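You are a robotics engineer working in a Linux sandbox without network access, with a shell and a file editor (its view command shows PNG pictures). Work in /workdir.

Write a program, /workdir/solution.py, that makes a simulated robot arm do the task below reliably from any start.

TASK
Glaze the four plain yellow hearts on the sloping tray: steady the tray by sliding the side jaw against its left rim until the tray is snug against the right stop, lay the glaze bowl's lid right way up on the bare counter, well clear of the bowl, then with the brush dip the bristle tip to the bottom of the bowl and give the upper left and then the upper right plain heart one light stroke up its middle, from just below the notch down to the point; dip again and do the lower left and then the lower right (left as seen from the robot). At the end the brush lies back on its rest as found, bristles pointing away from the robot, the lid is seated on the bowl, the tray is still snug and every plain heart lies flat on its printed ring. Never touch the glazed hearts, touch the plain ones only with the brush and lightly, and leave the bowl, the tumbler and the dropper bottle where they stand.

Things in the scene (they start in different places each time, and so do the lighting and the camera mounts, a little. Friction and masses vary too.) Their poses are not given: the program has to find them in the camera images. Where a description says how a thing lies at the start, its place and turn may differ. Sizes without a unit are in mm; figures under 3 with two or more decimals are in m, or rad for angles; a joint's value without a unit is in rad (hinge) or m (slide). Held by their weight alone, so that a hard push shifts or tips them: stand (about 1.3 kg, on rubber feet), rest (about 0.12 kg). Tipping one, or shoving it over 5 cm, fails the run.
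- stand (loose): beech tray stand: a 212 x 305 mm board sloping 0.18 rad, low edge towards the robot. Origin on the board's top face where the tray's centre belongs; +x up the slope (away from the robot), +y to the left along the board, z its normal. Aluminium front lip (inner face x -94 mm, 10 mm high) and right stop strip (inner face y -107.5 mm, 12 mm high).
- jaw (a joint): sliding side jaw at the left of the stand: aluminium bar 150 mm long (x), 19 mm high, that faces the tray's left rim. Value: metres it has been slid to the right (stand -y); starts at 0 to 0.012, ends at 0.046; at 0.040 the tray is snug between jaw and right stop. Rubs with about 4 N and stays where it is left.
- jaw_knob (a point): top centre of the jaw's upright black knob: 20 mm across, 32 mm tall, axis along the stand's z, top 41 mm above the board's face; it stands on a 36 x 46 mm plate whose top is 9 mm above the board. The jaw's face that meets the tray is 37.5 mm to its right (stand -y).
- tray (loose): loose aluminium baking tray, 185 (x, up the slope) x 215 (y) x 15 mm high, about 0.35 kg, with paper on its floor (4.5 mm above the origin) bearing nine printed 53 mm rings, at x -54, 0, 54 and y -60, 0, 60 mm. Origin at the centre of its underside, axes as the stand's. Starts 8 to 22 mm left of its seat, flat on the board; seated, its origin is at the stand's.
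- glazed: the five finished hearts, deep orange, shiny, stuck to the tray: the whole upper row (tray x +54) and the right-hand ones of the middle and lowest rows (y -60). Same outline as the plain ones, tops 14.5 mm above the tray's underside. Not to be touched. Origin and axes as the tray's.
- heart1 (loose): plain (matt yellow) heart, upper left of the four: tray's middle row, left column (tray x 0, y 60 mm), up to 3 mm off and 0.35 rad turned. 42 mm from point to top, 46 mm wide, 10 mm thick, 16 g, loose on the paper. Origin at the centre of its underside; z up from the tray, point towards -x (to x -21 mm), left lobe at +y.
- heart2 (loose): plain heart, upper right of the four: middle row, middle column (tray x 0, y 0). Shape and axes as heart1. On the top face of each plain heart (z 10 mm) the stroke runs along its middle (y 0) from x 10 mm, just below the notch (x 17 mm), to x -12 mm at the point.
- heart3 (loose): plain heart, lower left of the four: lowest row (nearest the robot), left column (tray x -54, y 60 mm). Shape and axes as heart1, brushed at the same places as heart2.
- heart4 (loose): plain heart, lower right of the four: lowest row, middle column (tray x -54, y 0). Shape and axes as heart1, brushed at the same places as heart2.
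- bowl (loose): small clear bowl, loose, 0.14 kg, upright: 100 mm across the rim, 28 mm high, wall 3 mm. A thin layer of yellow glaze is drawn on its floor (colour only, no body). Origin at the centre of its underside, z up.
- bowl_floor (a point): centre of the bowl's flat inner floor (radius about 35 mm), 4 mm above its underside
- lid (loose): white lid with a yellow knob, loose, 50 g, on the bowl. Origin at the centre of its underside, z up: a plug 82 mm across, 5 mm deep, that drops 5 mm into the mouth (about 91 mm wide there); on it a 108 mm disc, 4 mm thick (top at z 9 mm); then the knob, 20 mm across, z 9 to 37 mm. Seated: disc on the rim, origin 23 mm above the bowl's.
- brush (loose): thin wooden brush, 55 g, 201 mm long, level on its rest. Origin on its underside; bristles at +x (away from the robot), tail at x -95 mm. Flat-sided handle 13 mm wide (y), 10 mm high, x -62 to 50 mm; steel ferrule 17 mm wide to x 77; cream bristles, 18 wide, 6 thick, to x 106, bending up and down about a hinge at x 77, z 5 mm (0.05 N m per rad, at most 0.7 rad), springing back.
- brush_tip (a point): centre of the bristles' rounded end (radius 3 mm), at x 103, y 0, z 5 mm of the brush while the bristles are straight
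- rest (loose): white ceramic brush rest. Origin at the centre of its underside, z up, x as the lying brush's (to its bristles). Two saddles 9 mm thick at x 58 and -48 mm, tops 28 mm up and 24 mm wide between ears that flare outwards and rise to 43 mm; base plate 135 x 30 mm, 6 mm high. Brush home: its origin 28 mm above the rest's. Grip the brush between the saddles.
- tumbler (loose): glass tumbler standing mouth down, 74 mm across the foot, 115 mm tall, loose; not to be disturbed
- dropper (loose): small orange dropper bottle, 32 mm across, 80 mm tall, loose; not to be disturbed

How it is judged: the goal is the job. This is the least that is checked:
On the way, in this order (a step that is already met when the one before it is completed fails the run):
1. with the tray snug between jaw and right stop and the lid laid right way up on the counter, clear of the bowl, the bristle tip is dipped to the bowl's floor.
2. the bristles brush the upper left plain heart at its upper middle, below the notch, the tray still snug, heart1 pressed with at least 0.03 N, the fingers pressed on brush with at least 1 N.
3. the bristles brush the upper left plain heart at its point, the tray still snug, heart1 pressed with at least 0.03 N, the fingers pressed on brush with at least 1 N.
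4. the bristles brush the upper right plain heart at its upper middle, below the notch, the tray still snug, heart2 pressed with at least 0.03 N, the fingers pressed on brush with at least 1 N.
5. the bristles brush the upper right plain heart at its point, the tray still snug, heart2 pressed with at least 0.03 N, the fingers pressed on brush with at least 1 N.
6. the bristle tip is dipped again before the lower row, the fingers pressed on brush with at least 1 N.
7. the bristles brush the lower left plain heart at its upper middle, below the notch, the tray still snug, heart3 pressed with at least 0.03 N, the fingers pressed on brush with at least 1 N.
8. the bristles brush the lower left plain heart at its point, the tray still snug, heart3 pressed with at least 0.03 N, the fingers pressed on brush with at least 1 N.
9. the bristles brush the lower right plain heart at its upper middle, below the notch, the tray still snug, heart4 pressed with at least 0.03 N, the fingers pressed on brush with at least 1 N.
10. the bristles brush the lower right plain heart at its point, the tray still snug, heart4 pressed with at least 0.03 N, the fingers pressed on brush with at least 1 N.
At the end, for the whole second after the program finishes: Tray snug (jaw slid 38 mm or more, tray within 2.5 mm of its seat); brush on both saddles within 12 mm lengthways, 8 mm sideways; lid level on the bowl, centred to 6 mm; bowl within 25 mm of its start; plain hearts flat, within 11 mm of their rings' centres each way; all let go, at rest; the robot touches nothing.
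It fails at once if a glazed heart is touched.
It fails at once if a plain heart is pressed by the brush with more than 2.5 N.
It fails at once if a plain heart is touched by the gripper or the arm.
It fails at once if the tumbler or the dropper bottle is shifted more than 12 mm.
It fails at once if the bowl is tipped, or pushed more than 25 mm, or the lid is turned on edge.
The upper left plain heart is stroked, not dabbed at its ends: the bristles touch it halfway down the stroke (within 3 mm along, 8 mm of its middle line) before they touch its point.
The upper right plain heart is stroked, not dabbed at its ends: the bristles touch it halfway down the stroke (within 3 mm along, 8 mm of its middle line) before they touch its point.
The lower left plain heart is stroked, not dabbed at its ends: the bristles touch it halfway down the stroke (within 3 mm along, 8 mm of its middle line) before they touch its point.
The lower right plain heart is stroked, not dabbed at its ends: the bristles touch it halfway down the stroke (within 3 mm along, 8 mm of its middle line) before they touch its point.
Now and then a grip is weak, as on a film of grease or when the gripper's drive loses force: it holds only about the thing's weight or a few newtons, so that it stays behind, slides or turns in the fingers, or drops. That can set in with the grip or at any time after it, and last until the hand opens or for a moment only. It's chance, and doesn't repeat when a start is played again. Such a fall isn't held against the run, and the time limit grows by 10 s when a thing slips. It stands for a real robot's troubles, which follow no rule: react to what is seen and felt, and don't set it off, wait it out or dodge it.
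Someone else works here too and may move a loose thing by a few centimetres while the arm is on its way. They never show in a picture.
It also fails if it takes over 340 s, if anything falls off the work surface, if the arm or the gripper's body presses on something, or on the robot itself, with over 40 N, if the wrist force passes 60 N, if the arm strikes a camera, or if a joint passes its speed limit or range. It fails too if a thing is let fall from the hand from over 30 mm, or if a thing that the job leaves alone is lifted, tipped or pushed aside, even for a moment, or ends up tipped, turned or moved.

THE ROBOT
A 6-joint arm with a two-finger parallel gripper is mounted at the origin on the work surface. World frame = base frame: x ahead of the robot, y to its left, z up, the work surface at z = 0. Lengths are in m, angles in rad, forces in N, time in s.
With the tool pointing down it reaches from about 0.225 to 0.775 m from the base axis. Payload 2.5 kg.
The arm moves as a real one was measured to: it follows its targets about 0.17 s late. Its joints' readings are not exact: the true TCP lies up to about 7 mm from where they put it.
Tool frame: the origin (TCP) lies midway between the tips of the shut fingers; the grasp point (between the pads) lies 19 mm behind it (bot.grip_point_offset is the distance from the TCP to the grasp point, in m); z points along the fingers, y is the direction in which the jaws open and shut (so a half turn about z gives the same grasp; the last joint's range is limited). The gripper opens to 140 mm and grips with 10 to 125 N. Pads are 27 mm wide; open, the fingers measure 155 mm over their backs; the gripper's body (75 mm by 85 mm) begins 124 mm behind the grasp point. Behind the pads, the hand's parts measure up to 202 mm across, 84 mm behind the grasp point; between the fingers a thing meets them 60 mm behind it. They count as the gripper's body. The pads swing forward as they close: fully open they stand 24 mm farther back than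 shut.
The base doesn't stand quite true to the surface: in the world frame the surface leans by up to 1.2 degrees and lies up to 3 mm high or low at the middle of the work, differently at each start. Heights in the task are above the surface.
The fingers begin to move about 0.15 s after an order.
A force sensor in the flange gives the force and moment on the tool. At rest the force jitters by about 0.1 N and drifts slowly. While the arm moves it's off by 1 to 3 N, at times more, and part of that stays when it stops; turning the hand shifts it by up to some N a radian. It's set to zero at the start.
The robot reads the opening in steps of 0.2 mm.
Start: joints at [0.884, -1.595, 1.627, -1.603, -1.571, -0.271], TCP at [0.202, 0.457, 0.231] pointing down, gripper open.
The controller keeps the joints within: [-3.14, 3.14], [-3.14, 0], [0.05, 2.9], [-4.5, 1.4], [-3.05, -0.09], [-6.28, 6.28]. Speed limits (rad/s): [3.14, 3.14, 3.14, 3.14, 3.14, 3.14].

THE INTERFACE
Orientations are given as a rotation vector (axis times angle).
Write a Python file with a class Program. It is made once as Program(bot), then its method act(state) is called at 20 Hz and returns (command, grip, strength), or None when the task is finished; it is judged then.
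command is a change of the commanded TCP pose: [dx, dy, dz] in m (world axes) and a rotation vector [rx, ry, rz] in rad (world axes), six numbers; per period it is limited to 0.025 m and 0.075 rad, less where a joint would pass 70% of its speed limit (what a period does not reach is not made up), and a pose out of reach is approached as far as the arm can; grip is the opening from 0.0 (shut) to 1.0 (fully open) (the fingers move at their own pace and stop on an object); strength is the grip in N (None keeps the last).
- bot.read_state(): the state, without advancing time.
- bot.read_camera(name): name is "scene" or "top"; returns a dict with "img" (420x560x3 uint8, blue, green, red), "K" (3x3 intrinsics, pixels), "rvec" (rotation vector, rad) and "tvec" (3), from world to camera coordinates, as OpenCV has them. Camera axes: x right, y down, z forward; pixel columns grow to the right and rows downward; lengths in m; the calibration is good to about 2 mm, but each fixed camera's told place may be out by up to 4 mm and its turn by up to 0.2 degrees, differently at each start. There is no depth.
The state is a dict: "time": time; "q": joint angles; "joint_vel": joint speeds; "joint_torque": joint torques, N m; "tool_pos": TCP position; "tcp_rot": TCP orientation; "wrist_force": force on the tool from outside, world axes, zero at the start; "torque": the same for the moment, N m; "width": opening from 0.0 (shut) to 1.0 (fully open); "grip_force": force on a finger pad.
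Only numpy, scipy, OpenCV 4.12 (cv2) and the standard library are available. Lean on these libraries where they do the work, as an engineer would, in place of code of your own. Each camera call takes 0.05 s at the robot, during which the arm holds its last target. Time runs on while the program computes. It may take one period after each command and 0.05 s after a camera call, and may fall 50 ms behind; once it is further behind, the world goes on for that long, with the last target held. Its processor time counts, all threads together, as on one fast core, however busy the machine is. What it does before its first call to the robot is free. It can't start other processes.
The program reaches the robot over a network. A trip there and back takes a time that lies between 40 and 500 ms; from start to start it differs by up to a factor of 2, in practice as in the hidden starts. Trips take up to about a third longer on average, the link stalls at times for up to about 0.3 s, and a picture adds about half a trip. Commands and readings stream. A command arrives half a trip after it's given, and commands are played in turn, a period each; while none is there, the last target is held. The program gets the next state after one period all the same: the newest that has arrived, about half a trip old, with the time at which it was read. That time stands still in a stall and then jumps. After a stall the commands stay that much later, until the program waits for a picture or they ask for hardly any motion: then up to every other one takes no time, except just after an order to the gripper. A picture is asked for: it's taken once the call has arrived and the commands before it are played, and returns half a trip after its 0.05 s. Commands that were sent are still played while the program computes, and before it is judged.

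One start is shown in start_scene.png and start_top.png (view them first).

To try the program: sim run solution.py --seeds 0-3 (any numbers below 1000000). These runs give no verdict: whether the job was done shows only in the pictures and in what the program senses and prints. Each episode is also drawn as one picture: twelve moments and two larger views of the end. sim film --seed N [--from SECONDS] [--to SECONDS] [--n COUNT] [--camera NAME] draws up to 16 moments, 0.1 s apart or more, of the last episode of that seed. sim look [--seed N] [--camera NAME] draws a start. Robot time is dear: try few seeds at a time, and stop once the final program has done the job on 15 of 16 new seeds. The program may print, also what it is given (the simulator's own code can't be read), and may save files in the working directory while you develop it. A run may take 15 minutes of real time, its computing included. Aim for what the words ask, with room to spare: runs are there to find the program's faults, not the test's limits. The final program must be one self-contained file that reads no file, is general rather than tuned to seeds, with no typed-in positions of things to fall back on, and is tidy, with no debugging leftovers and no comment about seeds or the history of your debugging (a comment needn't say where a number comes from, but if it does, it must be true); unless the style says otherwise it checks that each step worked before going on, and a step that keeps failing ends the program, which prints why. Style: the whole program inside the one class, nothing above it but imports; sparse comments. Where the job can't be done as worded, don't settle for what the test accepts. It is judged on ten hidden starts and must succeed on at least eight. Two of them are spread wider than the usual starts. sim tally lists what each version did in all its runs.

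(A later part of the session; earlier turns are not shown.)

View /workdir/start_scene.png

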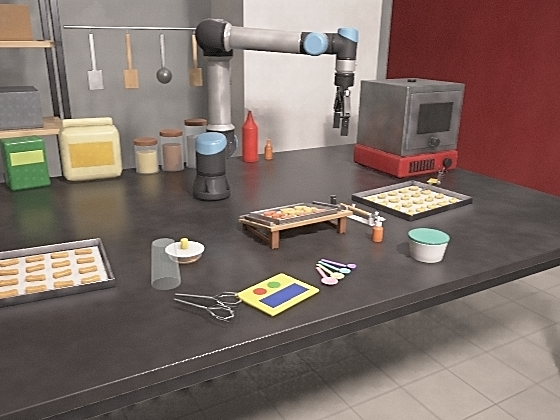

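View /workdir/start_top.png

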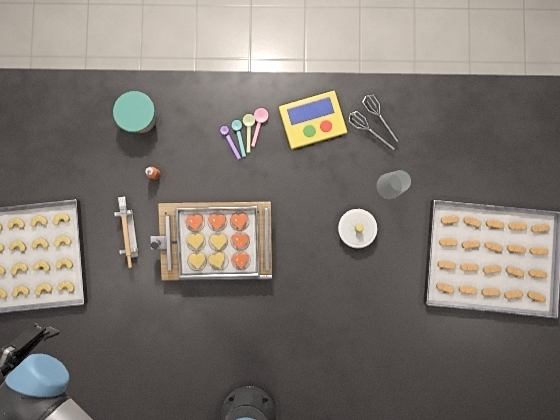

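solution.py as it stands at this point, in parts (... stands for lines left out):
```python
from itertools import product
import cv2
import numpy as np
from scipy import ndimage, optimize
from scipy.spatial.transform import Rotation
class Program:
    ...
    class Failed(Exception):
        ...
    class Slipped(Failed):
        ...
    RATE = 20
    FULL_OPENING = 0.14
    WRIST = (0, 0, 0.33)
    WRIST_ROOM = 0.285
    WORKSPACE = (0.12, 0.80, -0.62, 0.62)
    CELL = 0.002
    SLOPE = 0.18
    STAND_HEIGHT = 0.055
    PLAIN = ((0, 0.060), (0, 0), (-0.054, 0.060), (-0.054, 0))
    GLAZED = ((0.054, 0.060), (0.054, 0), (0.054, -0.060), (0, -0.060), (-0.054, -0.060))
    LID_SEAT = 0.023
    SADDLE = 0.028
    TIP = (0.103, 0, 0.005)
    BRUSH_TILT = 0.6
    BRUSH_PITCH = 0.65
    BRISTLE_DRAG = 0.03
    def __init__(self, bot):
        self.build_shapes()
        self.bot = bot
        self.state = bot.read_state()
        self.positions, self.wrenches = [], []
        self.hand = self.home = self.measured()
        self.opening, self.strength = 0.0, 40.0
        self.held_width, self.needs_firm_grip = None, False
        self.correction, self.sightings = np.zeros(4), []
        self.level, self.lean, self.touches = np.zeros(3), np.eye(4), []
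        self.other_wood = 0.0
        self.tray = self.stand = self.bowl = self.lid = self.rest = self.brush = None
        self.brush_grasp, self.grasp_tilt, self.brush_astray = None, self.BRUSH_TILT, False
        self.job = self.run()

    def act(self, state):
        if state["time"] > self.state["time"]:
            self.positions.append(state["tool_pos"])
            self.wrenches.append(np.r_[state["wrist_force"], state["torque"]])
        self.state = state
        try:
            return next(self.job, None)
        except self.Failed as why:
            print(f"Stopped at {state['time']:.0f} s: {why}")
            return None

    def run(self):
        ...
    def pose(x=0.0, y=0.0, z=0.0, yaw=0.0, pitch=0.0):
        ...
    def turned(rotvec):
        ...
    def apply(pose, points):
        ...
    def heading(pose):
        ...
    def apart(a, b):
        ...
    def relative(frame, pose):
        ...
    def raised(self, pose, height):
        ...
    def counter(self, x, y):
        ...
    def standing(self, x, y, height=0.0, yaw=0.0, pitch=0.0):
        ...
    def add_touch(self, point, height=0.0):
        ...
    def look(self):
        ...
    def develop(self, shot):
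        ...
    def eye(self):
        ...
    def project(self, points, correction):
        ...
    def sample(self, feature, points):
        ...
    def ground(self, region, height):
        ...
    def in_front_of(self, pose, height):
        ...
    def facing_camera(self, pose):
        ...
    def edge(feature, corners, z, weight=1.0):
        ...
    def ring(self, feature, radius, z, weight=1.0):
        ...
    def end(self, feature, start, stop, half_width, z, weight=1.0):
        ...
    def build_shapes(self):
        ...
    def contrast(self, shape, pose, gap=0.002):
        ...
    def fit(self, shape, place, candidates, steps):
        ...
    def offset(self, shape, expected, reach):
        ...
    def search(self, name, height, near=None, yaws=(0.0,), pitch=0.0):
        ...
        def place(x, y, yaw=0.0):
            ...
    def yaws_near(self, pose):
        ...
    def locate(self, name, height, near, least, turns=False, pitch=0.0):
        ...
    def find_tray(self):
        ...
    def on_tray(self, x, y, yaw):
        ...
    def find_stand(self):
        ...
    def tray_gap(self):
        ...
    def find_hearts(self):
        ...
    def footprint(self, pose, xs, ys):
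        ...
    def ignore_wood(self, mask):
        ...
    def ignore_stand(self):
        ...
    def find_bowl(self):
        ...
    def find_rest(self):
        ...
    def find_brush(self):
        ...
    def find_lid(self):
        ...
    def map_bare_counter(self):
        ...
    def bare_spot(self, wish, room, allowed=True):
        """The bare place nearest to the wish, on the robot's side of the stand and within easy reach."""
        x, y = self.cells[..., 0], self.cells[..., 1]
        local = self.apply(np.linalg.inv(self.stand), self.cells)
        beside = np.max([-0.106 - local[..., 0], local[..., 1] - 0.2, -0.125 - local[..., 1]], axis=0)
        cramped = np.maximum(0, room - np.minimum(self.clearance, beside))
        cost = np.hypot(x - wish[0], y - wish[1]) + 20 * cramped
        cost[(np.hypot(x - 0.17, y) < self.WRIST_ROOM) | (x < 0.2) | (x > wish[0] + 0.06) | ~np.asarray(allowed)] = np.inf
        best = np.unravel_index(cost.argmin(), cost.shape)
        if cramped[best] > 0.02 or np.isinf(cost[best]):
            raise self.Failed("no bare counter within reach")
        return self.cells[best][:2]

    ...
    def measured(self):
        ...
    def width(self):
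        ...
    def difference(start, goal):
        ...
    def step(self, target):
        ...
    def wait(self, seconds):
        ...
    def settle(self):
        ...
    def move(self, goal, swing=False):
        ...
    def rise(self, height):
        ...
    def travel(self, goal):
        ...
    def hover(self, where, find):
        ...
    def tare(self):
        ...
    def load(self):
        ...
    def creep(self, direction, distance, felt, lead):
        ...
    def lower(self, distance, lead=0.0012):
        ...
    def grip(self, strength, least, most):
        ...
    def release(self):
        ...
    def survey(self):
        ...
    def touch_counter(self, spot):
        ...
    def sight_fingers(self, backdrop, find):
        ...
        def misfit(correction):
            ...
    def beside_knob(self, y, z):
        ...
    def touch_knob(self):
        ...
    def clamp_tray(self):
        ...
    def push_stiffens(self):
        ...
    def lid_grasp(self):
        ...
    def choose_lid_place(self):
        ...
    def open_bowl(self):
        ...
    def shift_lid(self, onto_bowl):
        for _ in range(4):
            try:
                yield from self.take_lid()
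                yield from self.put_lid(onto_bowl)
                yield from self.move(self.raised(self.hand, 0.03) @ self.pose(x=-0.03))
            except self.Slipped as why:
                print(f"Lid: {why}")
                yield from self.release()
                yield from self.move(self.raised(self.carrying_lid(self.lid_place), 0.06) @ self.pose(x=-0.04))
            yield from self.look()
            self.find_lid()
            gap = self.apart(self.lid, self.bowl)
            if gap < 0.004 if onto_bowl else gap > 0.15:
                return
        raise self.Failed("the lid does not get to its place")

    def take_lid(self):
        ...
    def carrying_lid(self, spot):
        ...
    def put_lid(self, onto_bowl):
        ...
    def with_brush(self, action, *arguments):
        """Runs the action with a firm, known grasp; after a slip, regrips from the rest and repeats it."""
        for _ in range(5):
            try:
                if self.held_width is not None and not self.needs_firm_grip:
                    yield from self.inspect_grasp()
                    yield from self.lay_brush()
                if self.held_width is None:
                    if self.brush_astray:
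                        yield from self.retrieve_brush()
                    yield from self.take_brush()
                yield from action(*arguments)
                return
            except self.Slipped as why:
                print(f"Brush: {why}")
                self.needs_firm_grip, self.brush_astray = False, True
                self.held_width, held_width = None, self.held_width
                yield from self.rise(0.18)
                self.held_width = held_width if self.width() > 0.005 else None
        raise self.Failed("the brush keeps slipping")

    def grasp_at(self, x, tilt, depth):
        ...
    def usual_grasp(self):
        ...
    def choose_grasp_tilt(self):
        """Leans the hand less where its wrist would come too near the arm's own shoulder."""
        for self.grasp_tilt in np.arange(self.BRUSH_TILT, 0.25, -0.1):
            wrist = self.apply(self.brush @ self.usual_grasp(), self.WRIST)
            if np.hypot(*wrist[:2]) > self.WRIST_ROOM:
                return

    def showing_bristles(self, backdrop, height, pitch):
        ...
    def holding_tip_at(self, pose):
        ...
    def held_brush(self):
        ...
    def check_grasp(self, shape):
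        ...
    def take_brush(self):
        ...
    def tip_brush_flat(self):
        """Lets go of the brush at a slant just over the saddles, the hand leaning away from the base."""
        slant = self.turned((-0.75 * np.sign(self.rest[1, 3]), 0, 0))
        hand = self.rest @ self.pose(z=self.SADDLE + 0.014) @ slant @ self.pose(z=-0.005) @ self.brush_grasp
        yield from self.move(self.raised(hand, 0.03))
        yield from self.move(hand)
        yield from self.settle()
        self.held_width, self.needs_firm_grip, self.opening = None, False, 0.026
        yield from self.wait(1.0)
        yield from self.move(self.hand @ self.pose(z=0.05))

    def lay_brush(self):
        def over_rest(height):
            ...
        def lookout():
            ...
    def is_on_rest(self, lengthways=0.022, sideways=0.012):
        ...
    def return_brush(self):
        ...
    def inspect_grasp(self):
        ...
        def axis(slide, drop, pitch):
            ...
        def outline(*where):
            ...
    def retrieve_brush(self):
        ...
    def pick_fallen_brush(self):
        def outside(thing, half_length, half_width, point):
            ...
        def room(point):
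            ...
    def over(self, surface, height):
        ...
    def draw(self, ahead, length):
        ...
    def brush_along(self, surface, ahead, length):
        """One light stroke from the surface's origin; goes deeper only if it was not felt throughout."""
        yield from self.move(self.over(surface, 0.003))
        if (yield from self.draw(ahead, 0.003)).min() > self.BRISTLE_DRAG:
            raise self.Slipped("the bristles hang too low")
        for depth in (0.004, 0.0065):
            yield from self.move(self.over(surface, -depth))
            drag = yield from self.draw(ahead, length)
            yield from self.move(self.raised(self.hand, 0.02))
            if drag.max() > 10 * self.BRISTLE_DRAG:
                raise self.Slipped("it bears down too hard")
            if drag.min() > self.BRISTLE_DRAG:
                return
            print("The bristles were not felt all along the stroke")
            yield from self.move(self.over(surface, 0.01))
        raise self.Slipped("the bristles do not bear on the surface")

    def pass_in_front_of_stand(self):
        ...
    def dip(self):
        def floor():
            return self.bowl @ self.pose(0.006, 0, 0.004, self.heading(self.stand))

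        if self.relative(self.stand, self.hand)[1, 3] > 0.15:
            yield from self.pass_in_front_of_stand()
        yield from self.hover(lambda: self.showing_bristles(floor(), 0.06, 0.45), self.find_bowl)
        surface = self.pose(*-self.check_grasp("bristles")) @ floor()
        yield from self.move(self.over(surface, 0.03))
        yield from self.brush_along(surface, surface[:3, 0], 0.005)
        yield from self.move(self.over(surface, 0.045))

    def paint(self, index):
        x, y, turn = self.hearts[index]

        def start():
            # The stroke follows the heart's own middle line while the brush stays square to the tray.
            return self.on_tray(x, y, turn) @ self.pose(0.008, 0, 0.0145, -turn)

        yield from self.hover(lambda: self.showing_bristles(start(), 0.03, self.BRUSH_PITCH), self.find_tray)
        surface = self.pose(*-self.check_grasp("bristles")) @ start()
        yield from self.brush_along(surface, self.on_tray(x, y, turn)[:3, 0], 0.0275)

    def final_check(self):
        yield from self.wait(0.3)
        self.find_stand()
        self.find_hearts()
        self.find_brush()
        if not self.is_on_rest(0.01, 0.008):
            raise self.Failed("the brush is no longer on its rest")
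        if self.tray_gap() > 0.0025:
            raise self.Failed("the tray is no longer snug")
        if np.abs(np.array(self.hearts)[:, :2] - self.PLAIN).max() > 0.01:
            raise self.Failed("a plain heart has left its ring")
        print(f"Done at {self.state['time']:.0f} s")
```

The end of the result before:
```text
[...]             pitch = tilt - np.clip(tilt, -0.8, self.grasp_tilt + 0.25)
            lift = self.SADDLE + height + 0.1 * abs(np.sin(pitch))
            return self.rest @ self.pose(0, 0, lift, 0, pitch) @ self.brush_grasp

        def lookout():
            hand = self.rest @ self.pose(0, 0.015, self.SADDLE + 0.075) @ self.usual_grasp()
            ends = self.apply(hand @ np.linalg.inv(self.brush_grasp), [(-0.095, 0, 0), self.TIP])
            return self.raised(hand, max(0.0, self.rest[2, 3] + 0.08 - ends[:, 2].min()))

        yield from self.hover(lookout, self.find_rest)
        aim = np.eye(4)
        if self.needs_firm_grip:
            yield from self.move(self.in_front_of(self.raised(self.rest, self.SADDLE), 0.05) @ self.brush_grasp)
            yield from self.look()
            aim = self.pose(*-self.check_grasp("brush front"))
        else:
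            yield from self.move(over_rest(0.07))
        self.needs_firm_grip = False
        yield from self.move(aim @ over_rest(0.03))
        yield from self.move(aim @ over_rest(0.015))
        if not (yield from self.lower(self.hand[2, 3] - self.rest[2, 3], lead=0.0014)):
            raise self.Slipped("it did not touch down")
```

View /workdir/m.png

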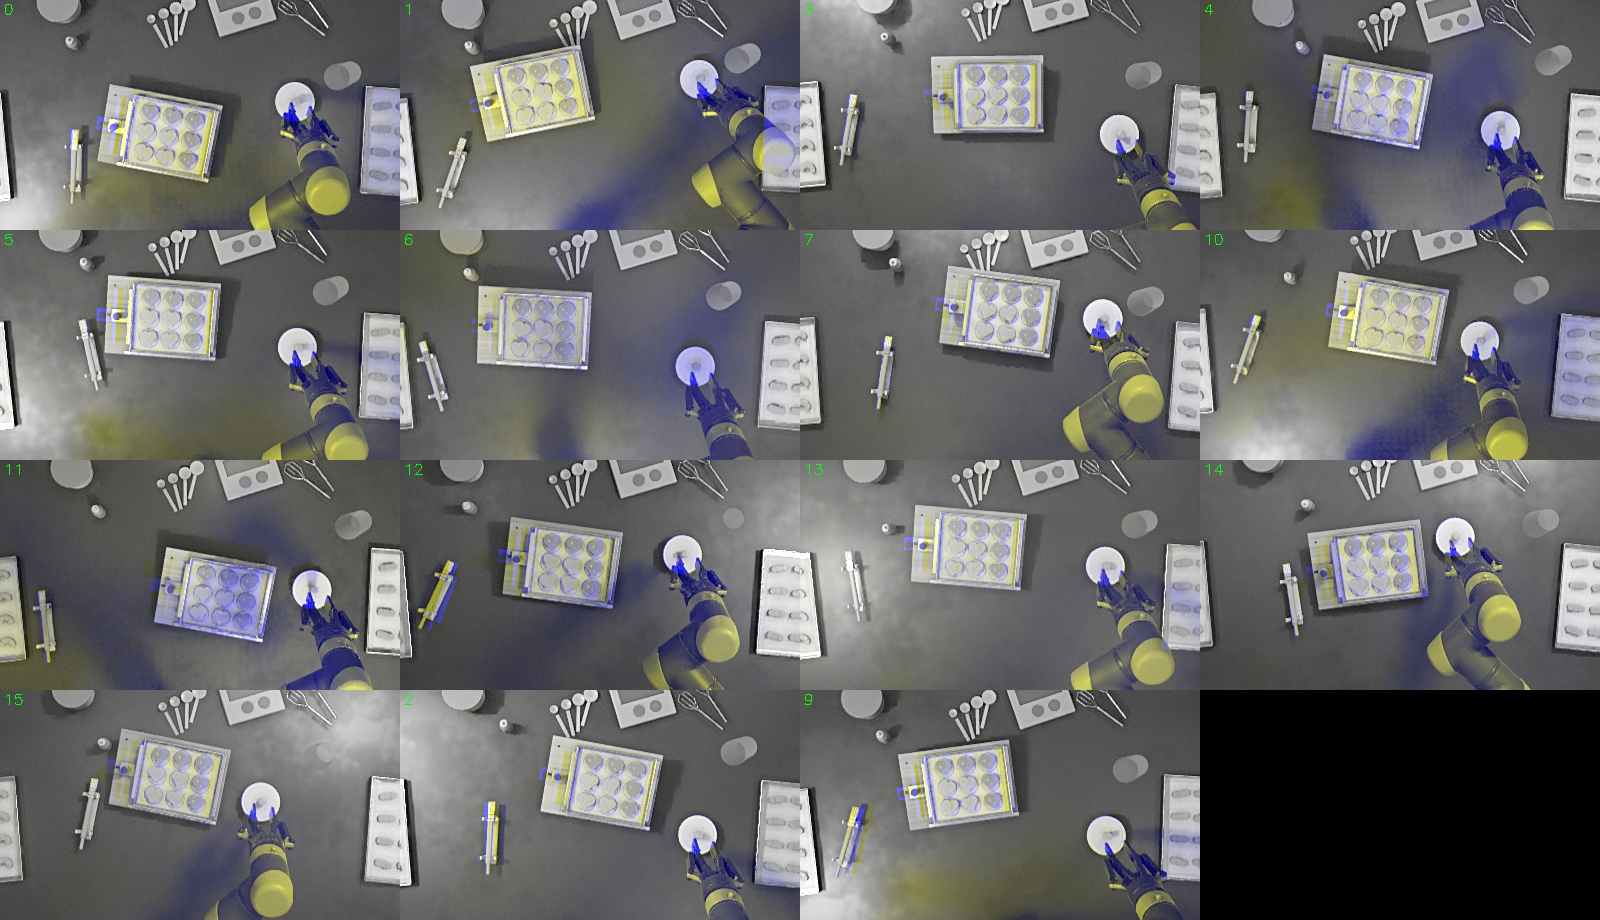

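```bash
cd /workdir; python3 - <<'E'
s=open('solution.py').read()
def rep(a,b):
    global s
    assert s.count(a)==1,(s.count(a),a); s=s.replace(a,b)
rep('''        for self.grasp_tilt in np.arange(self.BRUSH_TILT, 0.25, -0.1):
''','''        for tilt in np.arange(self.BRUSH_TILT, 0.25, -0.1):
            self.grasp_tilt = tilt
''')
rep('''        cost[(np.hypot(x - 0.17, y) < self.WRIST_ROOM) | (x < 0.2) | (x > wish[0] + 0.06) | ~np.asarray(allowed)] = np.inf
''','''        reachable = (np.hypot(x - 0.17, y) > self.WRIST_ROOM) & (x > 0.2) & (x < wish[0] + 0.06)
        cost[~(reachable & allowed)] = np.inf
''')
rep("        for _ in range(5):\n","        for _ in range(7):\n")
rep("(-0.75 * np.sign","(-0.8 * np.sign")
rep('''            print(f"Stopped at {state['time']:.0f} s: {why}")
            return None
''','''            self.report(f"stopped, {why}")
            return None

    def report(self, news):
        print(f"{self.state['time']:4.0f} s: {news}")
''')
rep('print(f"Lid: {why}")','self.report(f"trouble with the lid, {why}")')
rep('print(f"Brush: {why}")','self.report(f"trouble with the brush, {why}")')
rep('print("The bristles were not felt all along the stroke")','self.report("the bristles were not felt all along the stroke")')
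rep('''            if drag.min() > self.BRISTLE_DRAG:
                return
''','''            if drag.min() > self.BRISTLE_DRAG:
                return drag.min()
''')
rep('''        yield from self.brush_along(surface, surface[:3, 0], 0.005)
''','''        drag = yield from self.brush_along(surface, surface[:3, 0], 0.005)
        self.report(f"dipped, drag {drag:.3f} N m")
''')
rep('''        yield from self.brush_along(surface, self.on_tray(x, y, turn)[:3, 0], 0.0275)
''','''        drag = yield from self.brush_along(surface, self.on_tray(x, y, turn)[:3, 0], 0.0275)
        self.report(f"heart {index + 1} stroked, drag {drag:.3f} N m")
''')
a=s.index("    def final_check")
s=s[:a]+'''    def final_check(self):
        yield from self.look()
        self.find_stand()
        self.find_hearts()
        self.find_brush()
        heart_offset = np.abs(np.array(self.hearts)[:, :2] - self.PLAIN).max()
        if not self.is_on_rest(0.01, 0.008):
            raise self.Failed("the brush is no longer on its rest")
        if self.tray_gap() > 0.0025:
            raise self.Failed("the tray is no longer snug")
        if heart_offset > 0.011:
            raise self.Failed("a plain heart has left its ring")
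        offsets = {"tray": self.tray_gap(), "hearts": heart_offset, "lid": self.apart(self.lid, self.bowl),
                   "brush": self.apart(self.brush, self.rest)}
        self.report("done; mm off place: " + ", ".join(f"{name} {1000 * v:.1f}" for name, v in offsets.items()))
'''
rep('''        self.state = bot.read_state()
''','''        self.state = bot.read_state()
        self.view = self.lens = self.told_eye = self.cells = self.clearance = None
        self.zero = self.contact = None
''')
rep("self.rest = self.brush = None\n","self.rest = self.brush = None\n        self.hearts = self.lid_place = None\n")
open('solution.py','w').write(s)
E
awk 'length>120{print FILENAME": "FNR}' solution.py; wc -l solution.py; sed -n 1,80p solution.py >/dev/null
batch(){ for s in "$@"; do sim run solution.py --seeds $s > fin_$s.txt 2>&1 & done; wait; for s in "$@"; do grep -v '^1 run\|printed:' fin_$s.txt; done; }; batch 100 101 102 103
```

```text
937 solution.py
seed 100: ran (196.96 s, 1.07 s of it while the program computed)
  peaks (forces smoothed over 0.04 s; joint_speed as a share of its limit): {'wrist_N': 26.56, 'joint_speed': 0.41}
      64 s: trouble with the lid, the fingers got no firm hold
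     107 s: dipped, drag 0.091 N m
     119 s: heart 1 stroked, drag 0.059 N m
     129 s: heart 2 stroked, drag 0.071 N m
     138 s: dipped, drag 0.096 N m
     150 s: heart 3 stroked, drag 0.068 N m
     159 s: heart 4 stroked, drag 0.075 N m
     195 s: done; mm off place: tray 0.4, hearts 3.0, lid 0.7, brush 0.2
seed 100 drawn, picture: /workdir/pics/film_49_100.png
seed 101: ran (232.98 s, 2.02 s of it while the program computed)
  peaks (forces smoothed over 0.04 s; joint_speed as a share of its limit): {'wrist_N': 24.2, 'joint_speed': 0.46}
      99 s: trouble with the brush, the fingers got no firm hold
     125 s: dipped, drag 0.093 N m
     138 s: heart 1 stroked, drag 0.064 N m
     148 s: heart 2 stroked, drag 0.061 N m
     159 s: dipped, drag 0.084 N m
     172 s: heart 3 stroked, drag 0.059 N m
     182 s: heart 4 stroked, drag 0.050 N m
     209 s: trouble with the lid, the fingers got no firm hold
     230 s: done; mm off place: tray 0.6, hearts 3.0, lid 0.8, brush 1.1
seed 101 drawn, picture: /workdir/pics/film_48_101.png
seed 102: ran (206.42 s, 1.72 s of it while the program computed)
  peaks (forces smoothed over 0.04 s; joint_speed as a share of its limit): {'wrist_N': 19.34, 'joint_speed': 0.51}
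      88 s: trouble with the brush, the fingers got no firm hold
     113 s: dipped, drag 0.080 N m
     126 s: heart 1 stroked, drag 0.049 N m
     135 s: heart 2 stroked, drag 0.050 N m
     145 s: dipped, drag 0.083 N m
     157 s: heart 3 stroked, drag 0.045 N m
     167 s: heart 4 stroked, drag 0.047 N m
     204 s: done; mm off place: tray 0.4, hearts 2.6, lid 0.9, brush 0.4
seed 102 drawn, picture: /workdir/pics/film_47_102.png
seed 103: ran (181.21 s, 4.95 s of it while the program computed)
  peaks (forces smoothed over 0.04 s; joint_speed as a share of its limit): {'wrist_N': 46.12, 'joint_speed': 0.38}
     106 s: trouble with the brush, the hand is blocked
     119 s: trouble with the brush, the hand is blocked
     131 s: trouble with the brush, the hand is blocked
     143 s: trouble with the brush, the hand is blocked
     155 s: trouble with the brush, the hand is blocked
     167 s: trouble with the brush, the hand is blocked
     179 s: trouble with the brush, the hand is blocked
     180 s: stopped, the brush keeps slipping
seed 103 drawn, picture: /workdir/pics/film_50_103.png
```

View /workdir/pics/film_50_103.png

```bash
cd /workdir; sim film --seed 103 --from 98 --to 106 --n 6 --camera top;  sim film --seed 103 --from 104 --to 104.1 --n 1 --camera scene
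```

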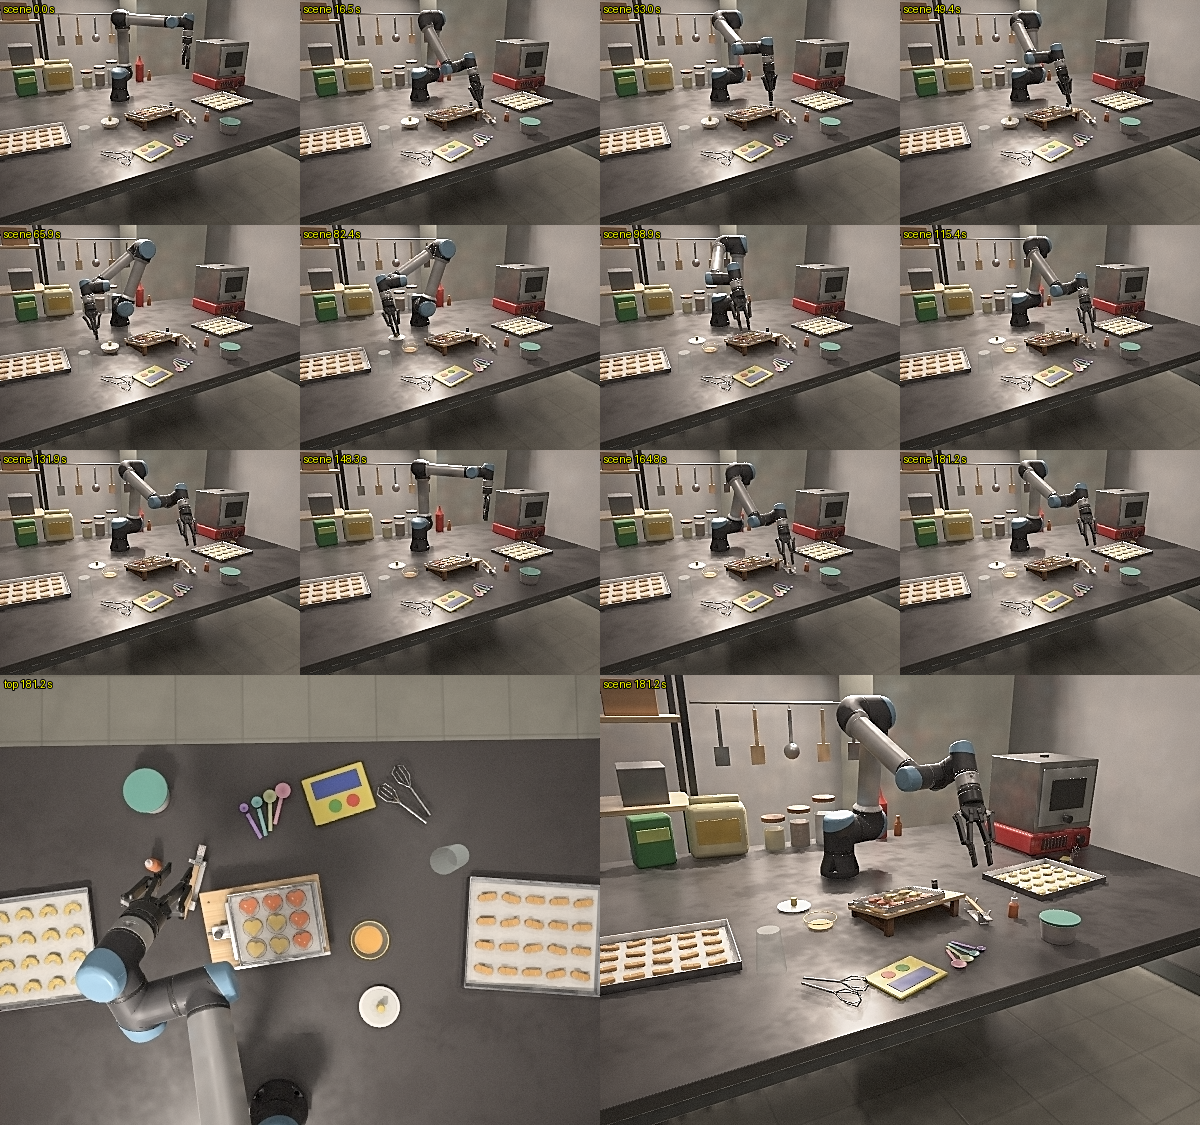

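```text
picture: /workdir/pics/part_4_103.png
picture: /workdir/pics/part_5_103.png
```

```bash
cd /workdir; mkdir -p looks; for s in 103 $(seq 200 262); do f=$(sim look --seed $s --camera top | awk '{print $2}'); mv $f looks/$s.png; done; python3 -c "
import cv2,numpy as np
ims=[]
for s in [103]+list(range(200,263)):
  im=cv2.resize(cv2.imread('looks/%d.png'%s)[90:370,60:480],None,fx=.58,fy=.58,interpolation=cv2.INTER_AREA); cv2.putText(im,str(s),(3,155),0,.45,(0,255,0)); ims.append(im)
cv2.imwrite('m.png',np.vstack([np.hstack(ims[i:i+8]) for i in range(0,64,8)]))"
```

View /workdir/m.png

View /workdir/pics/part_4_103.png

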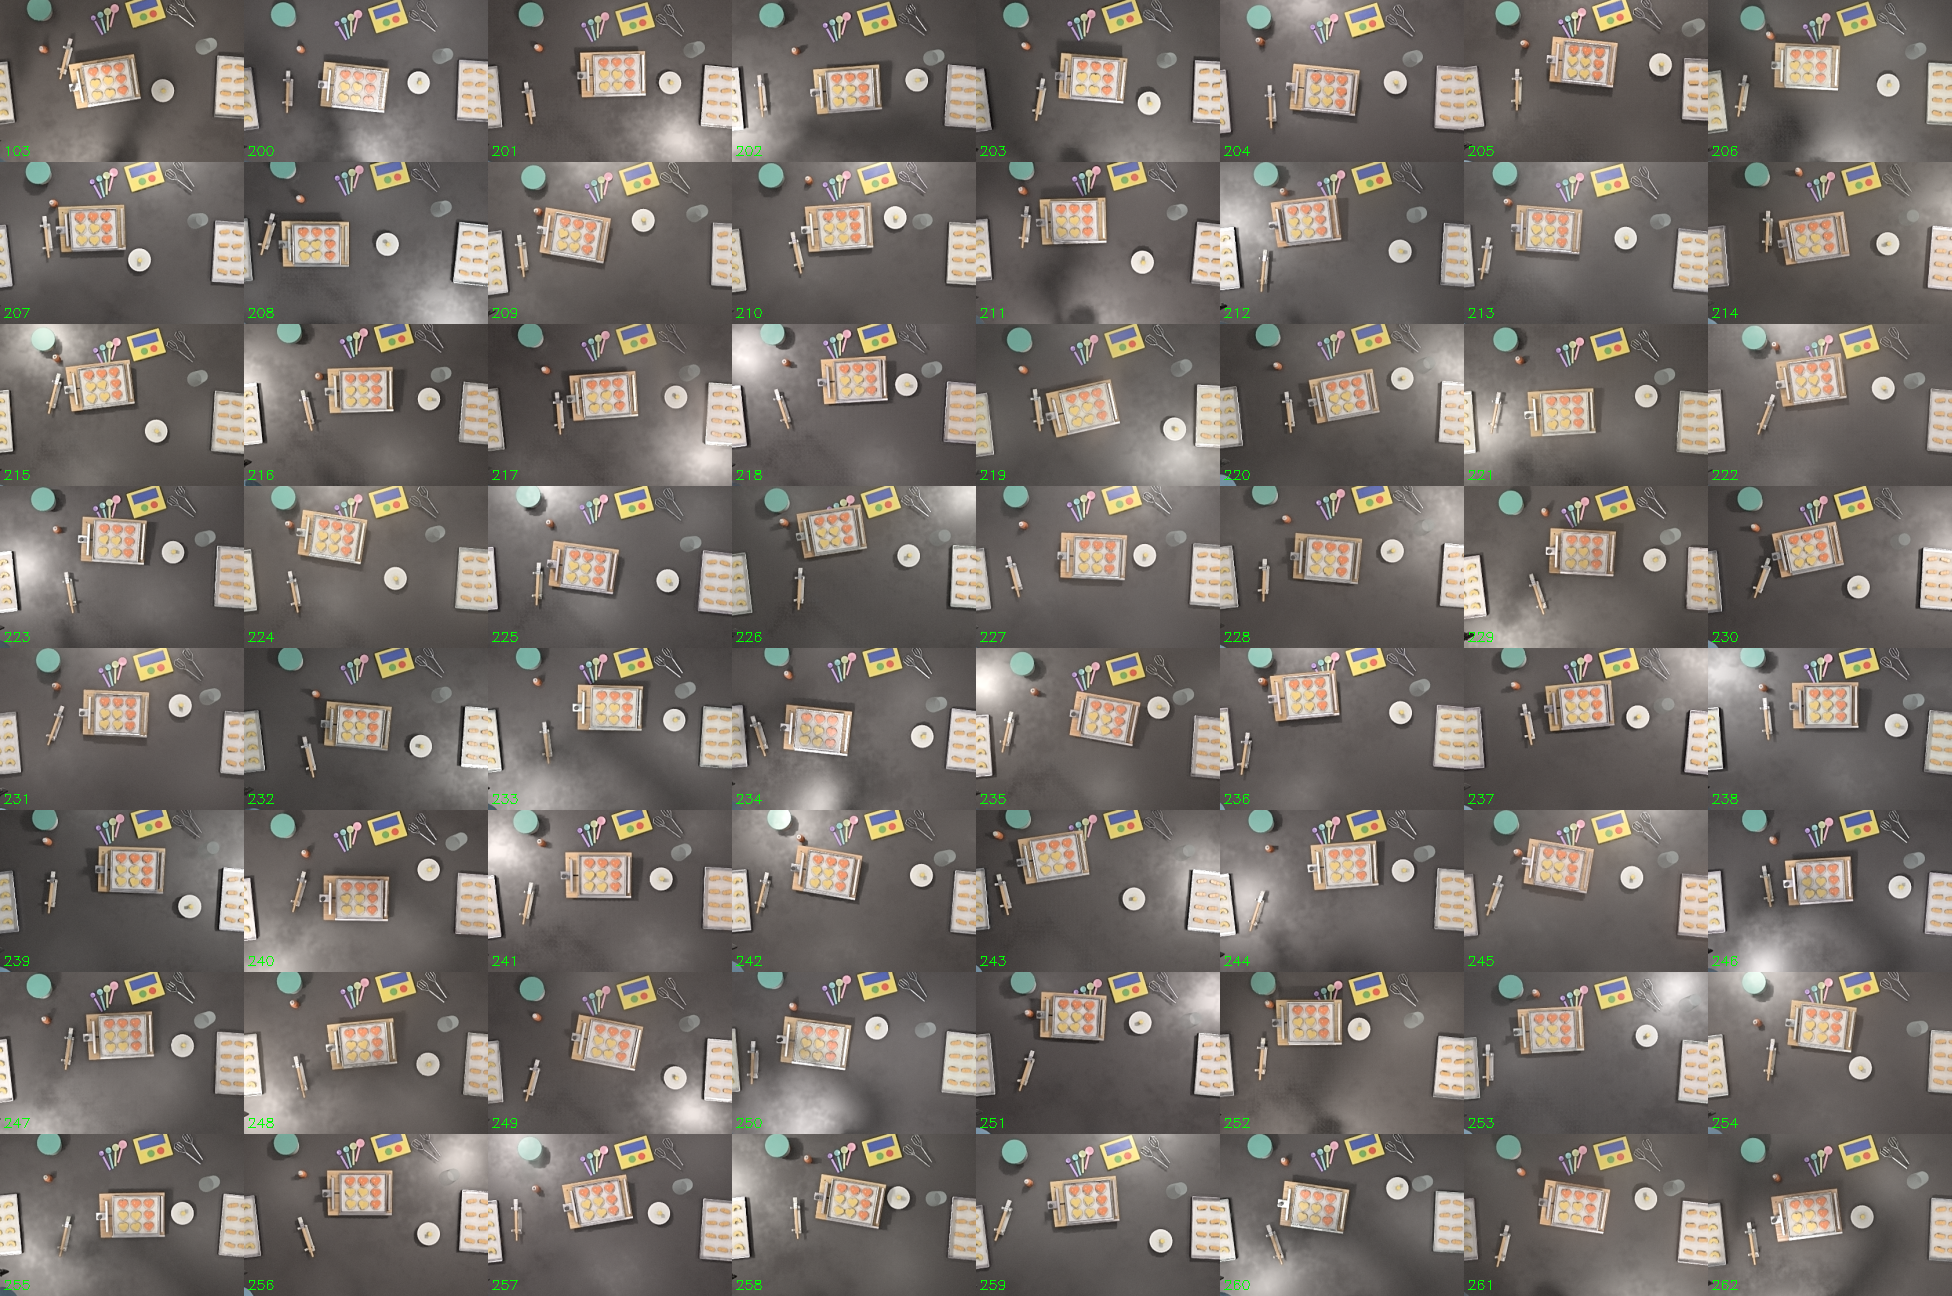

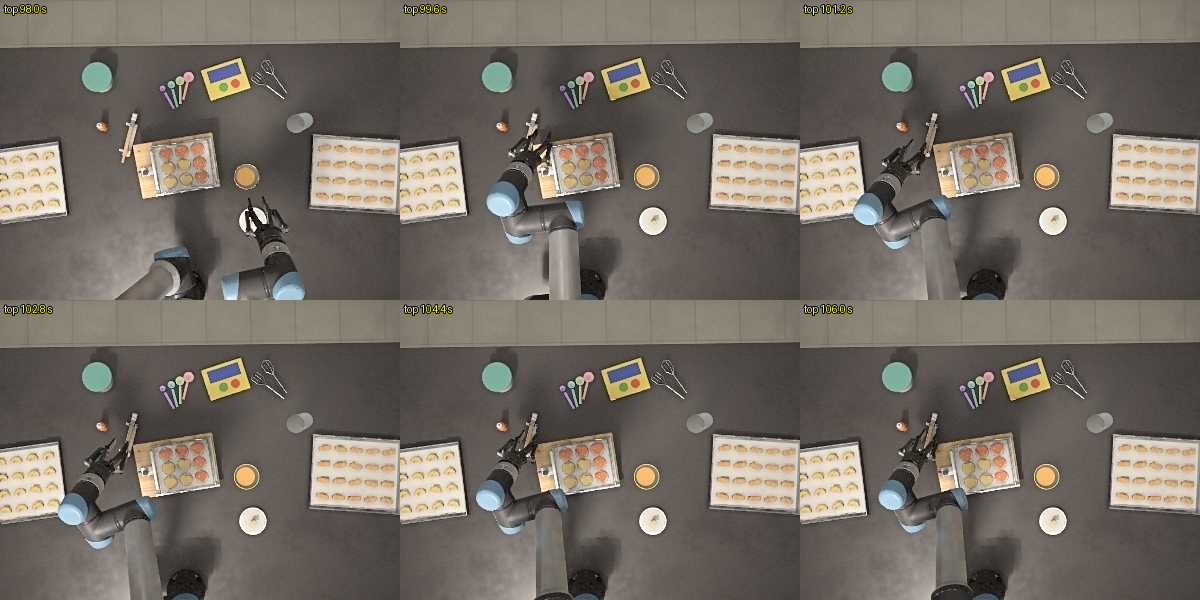

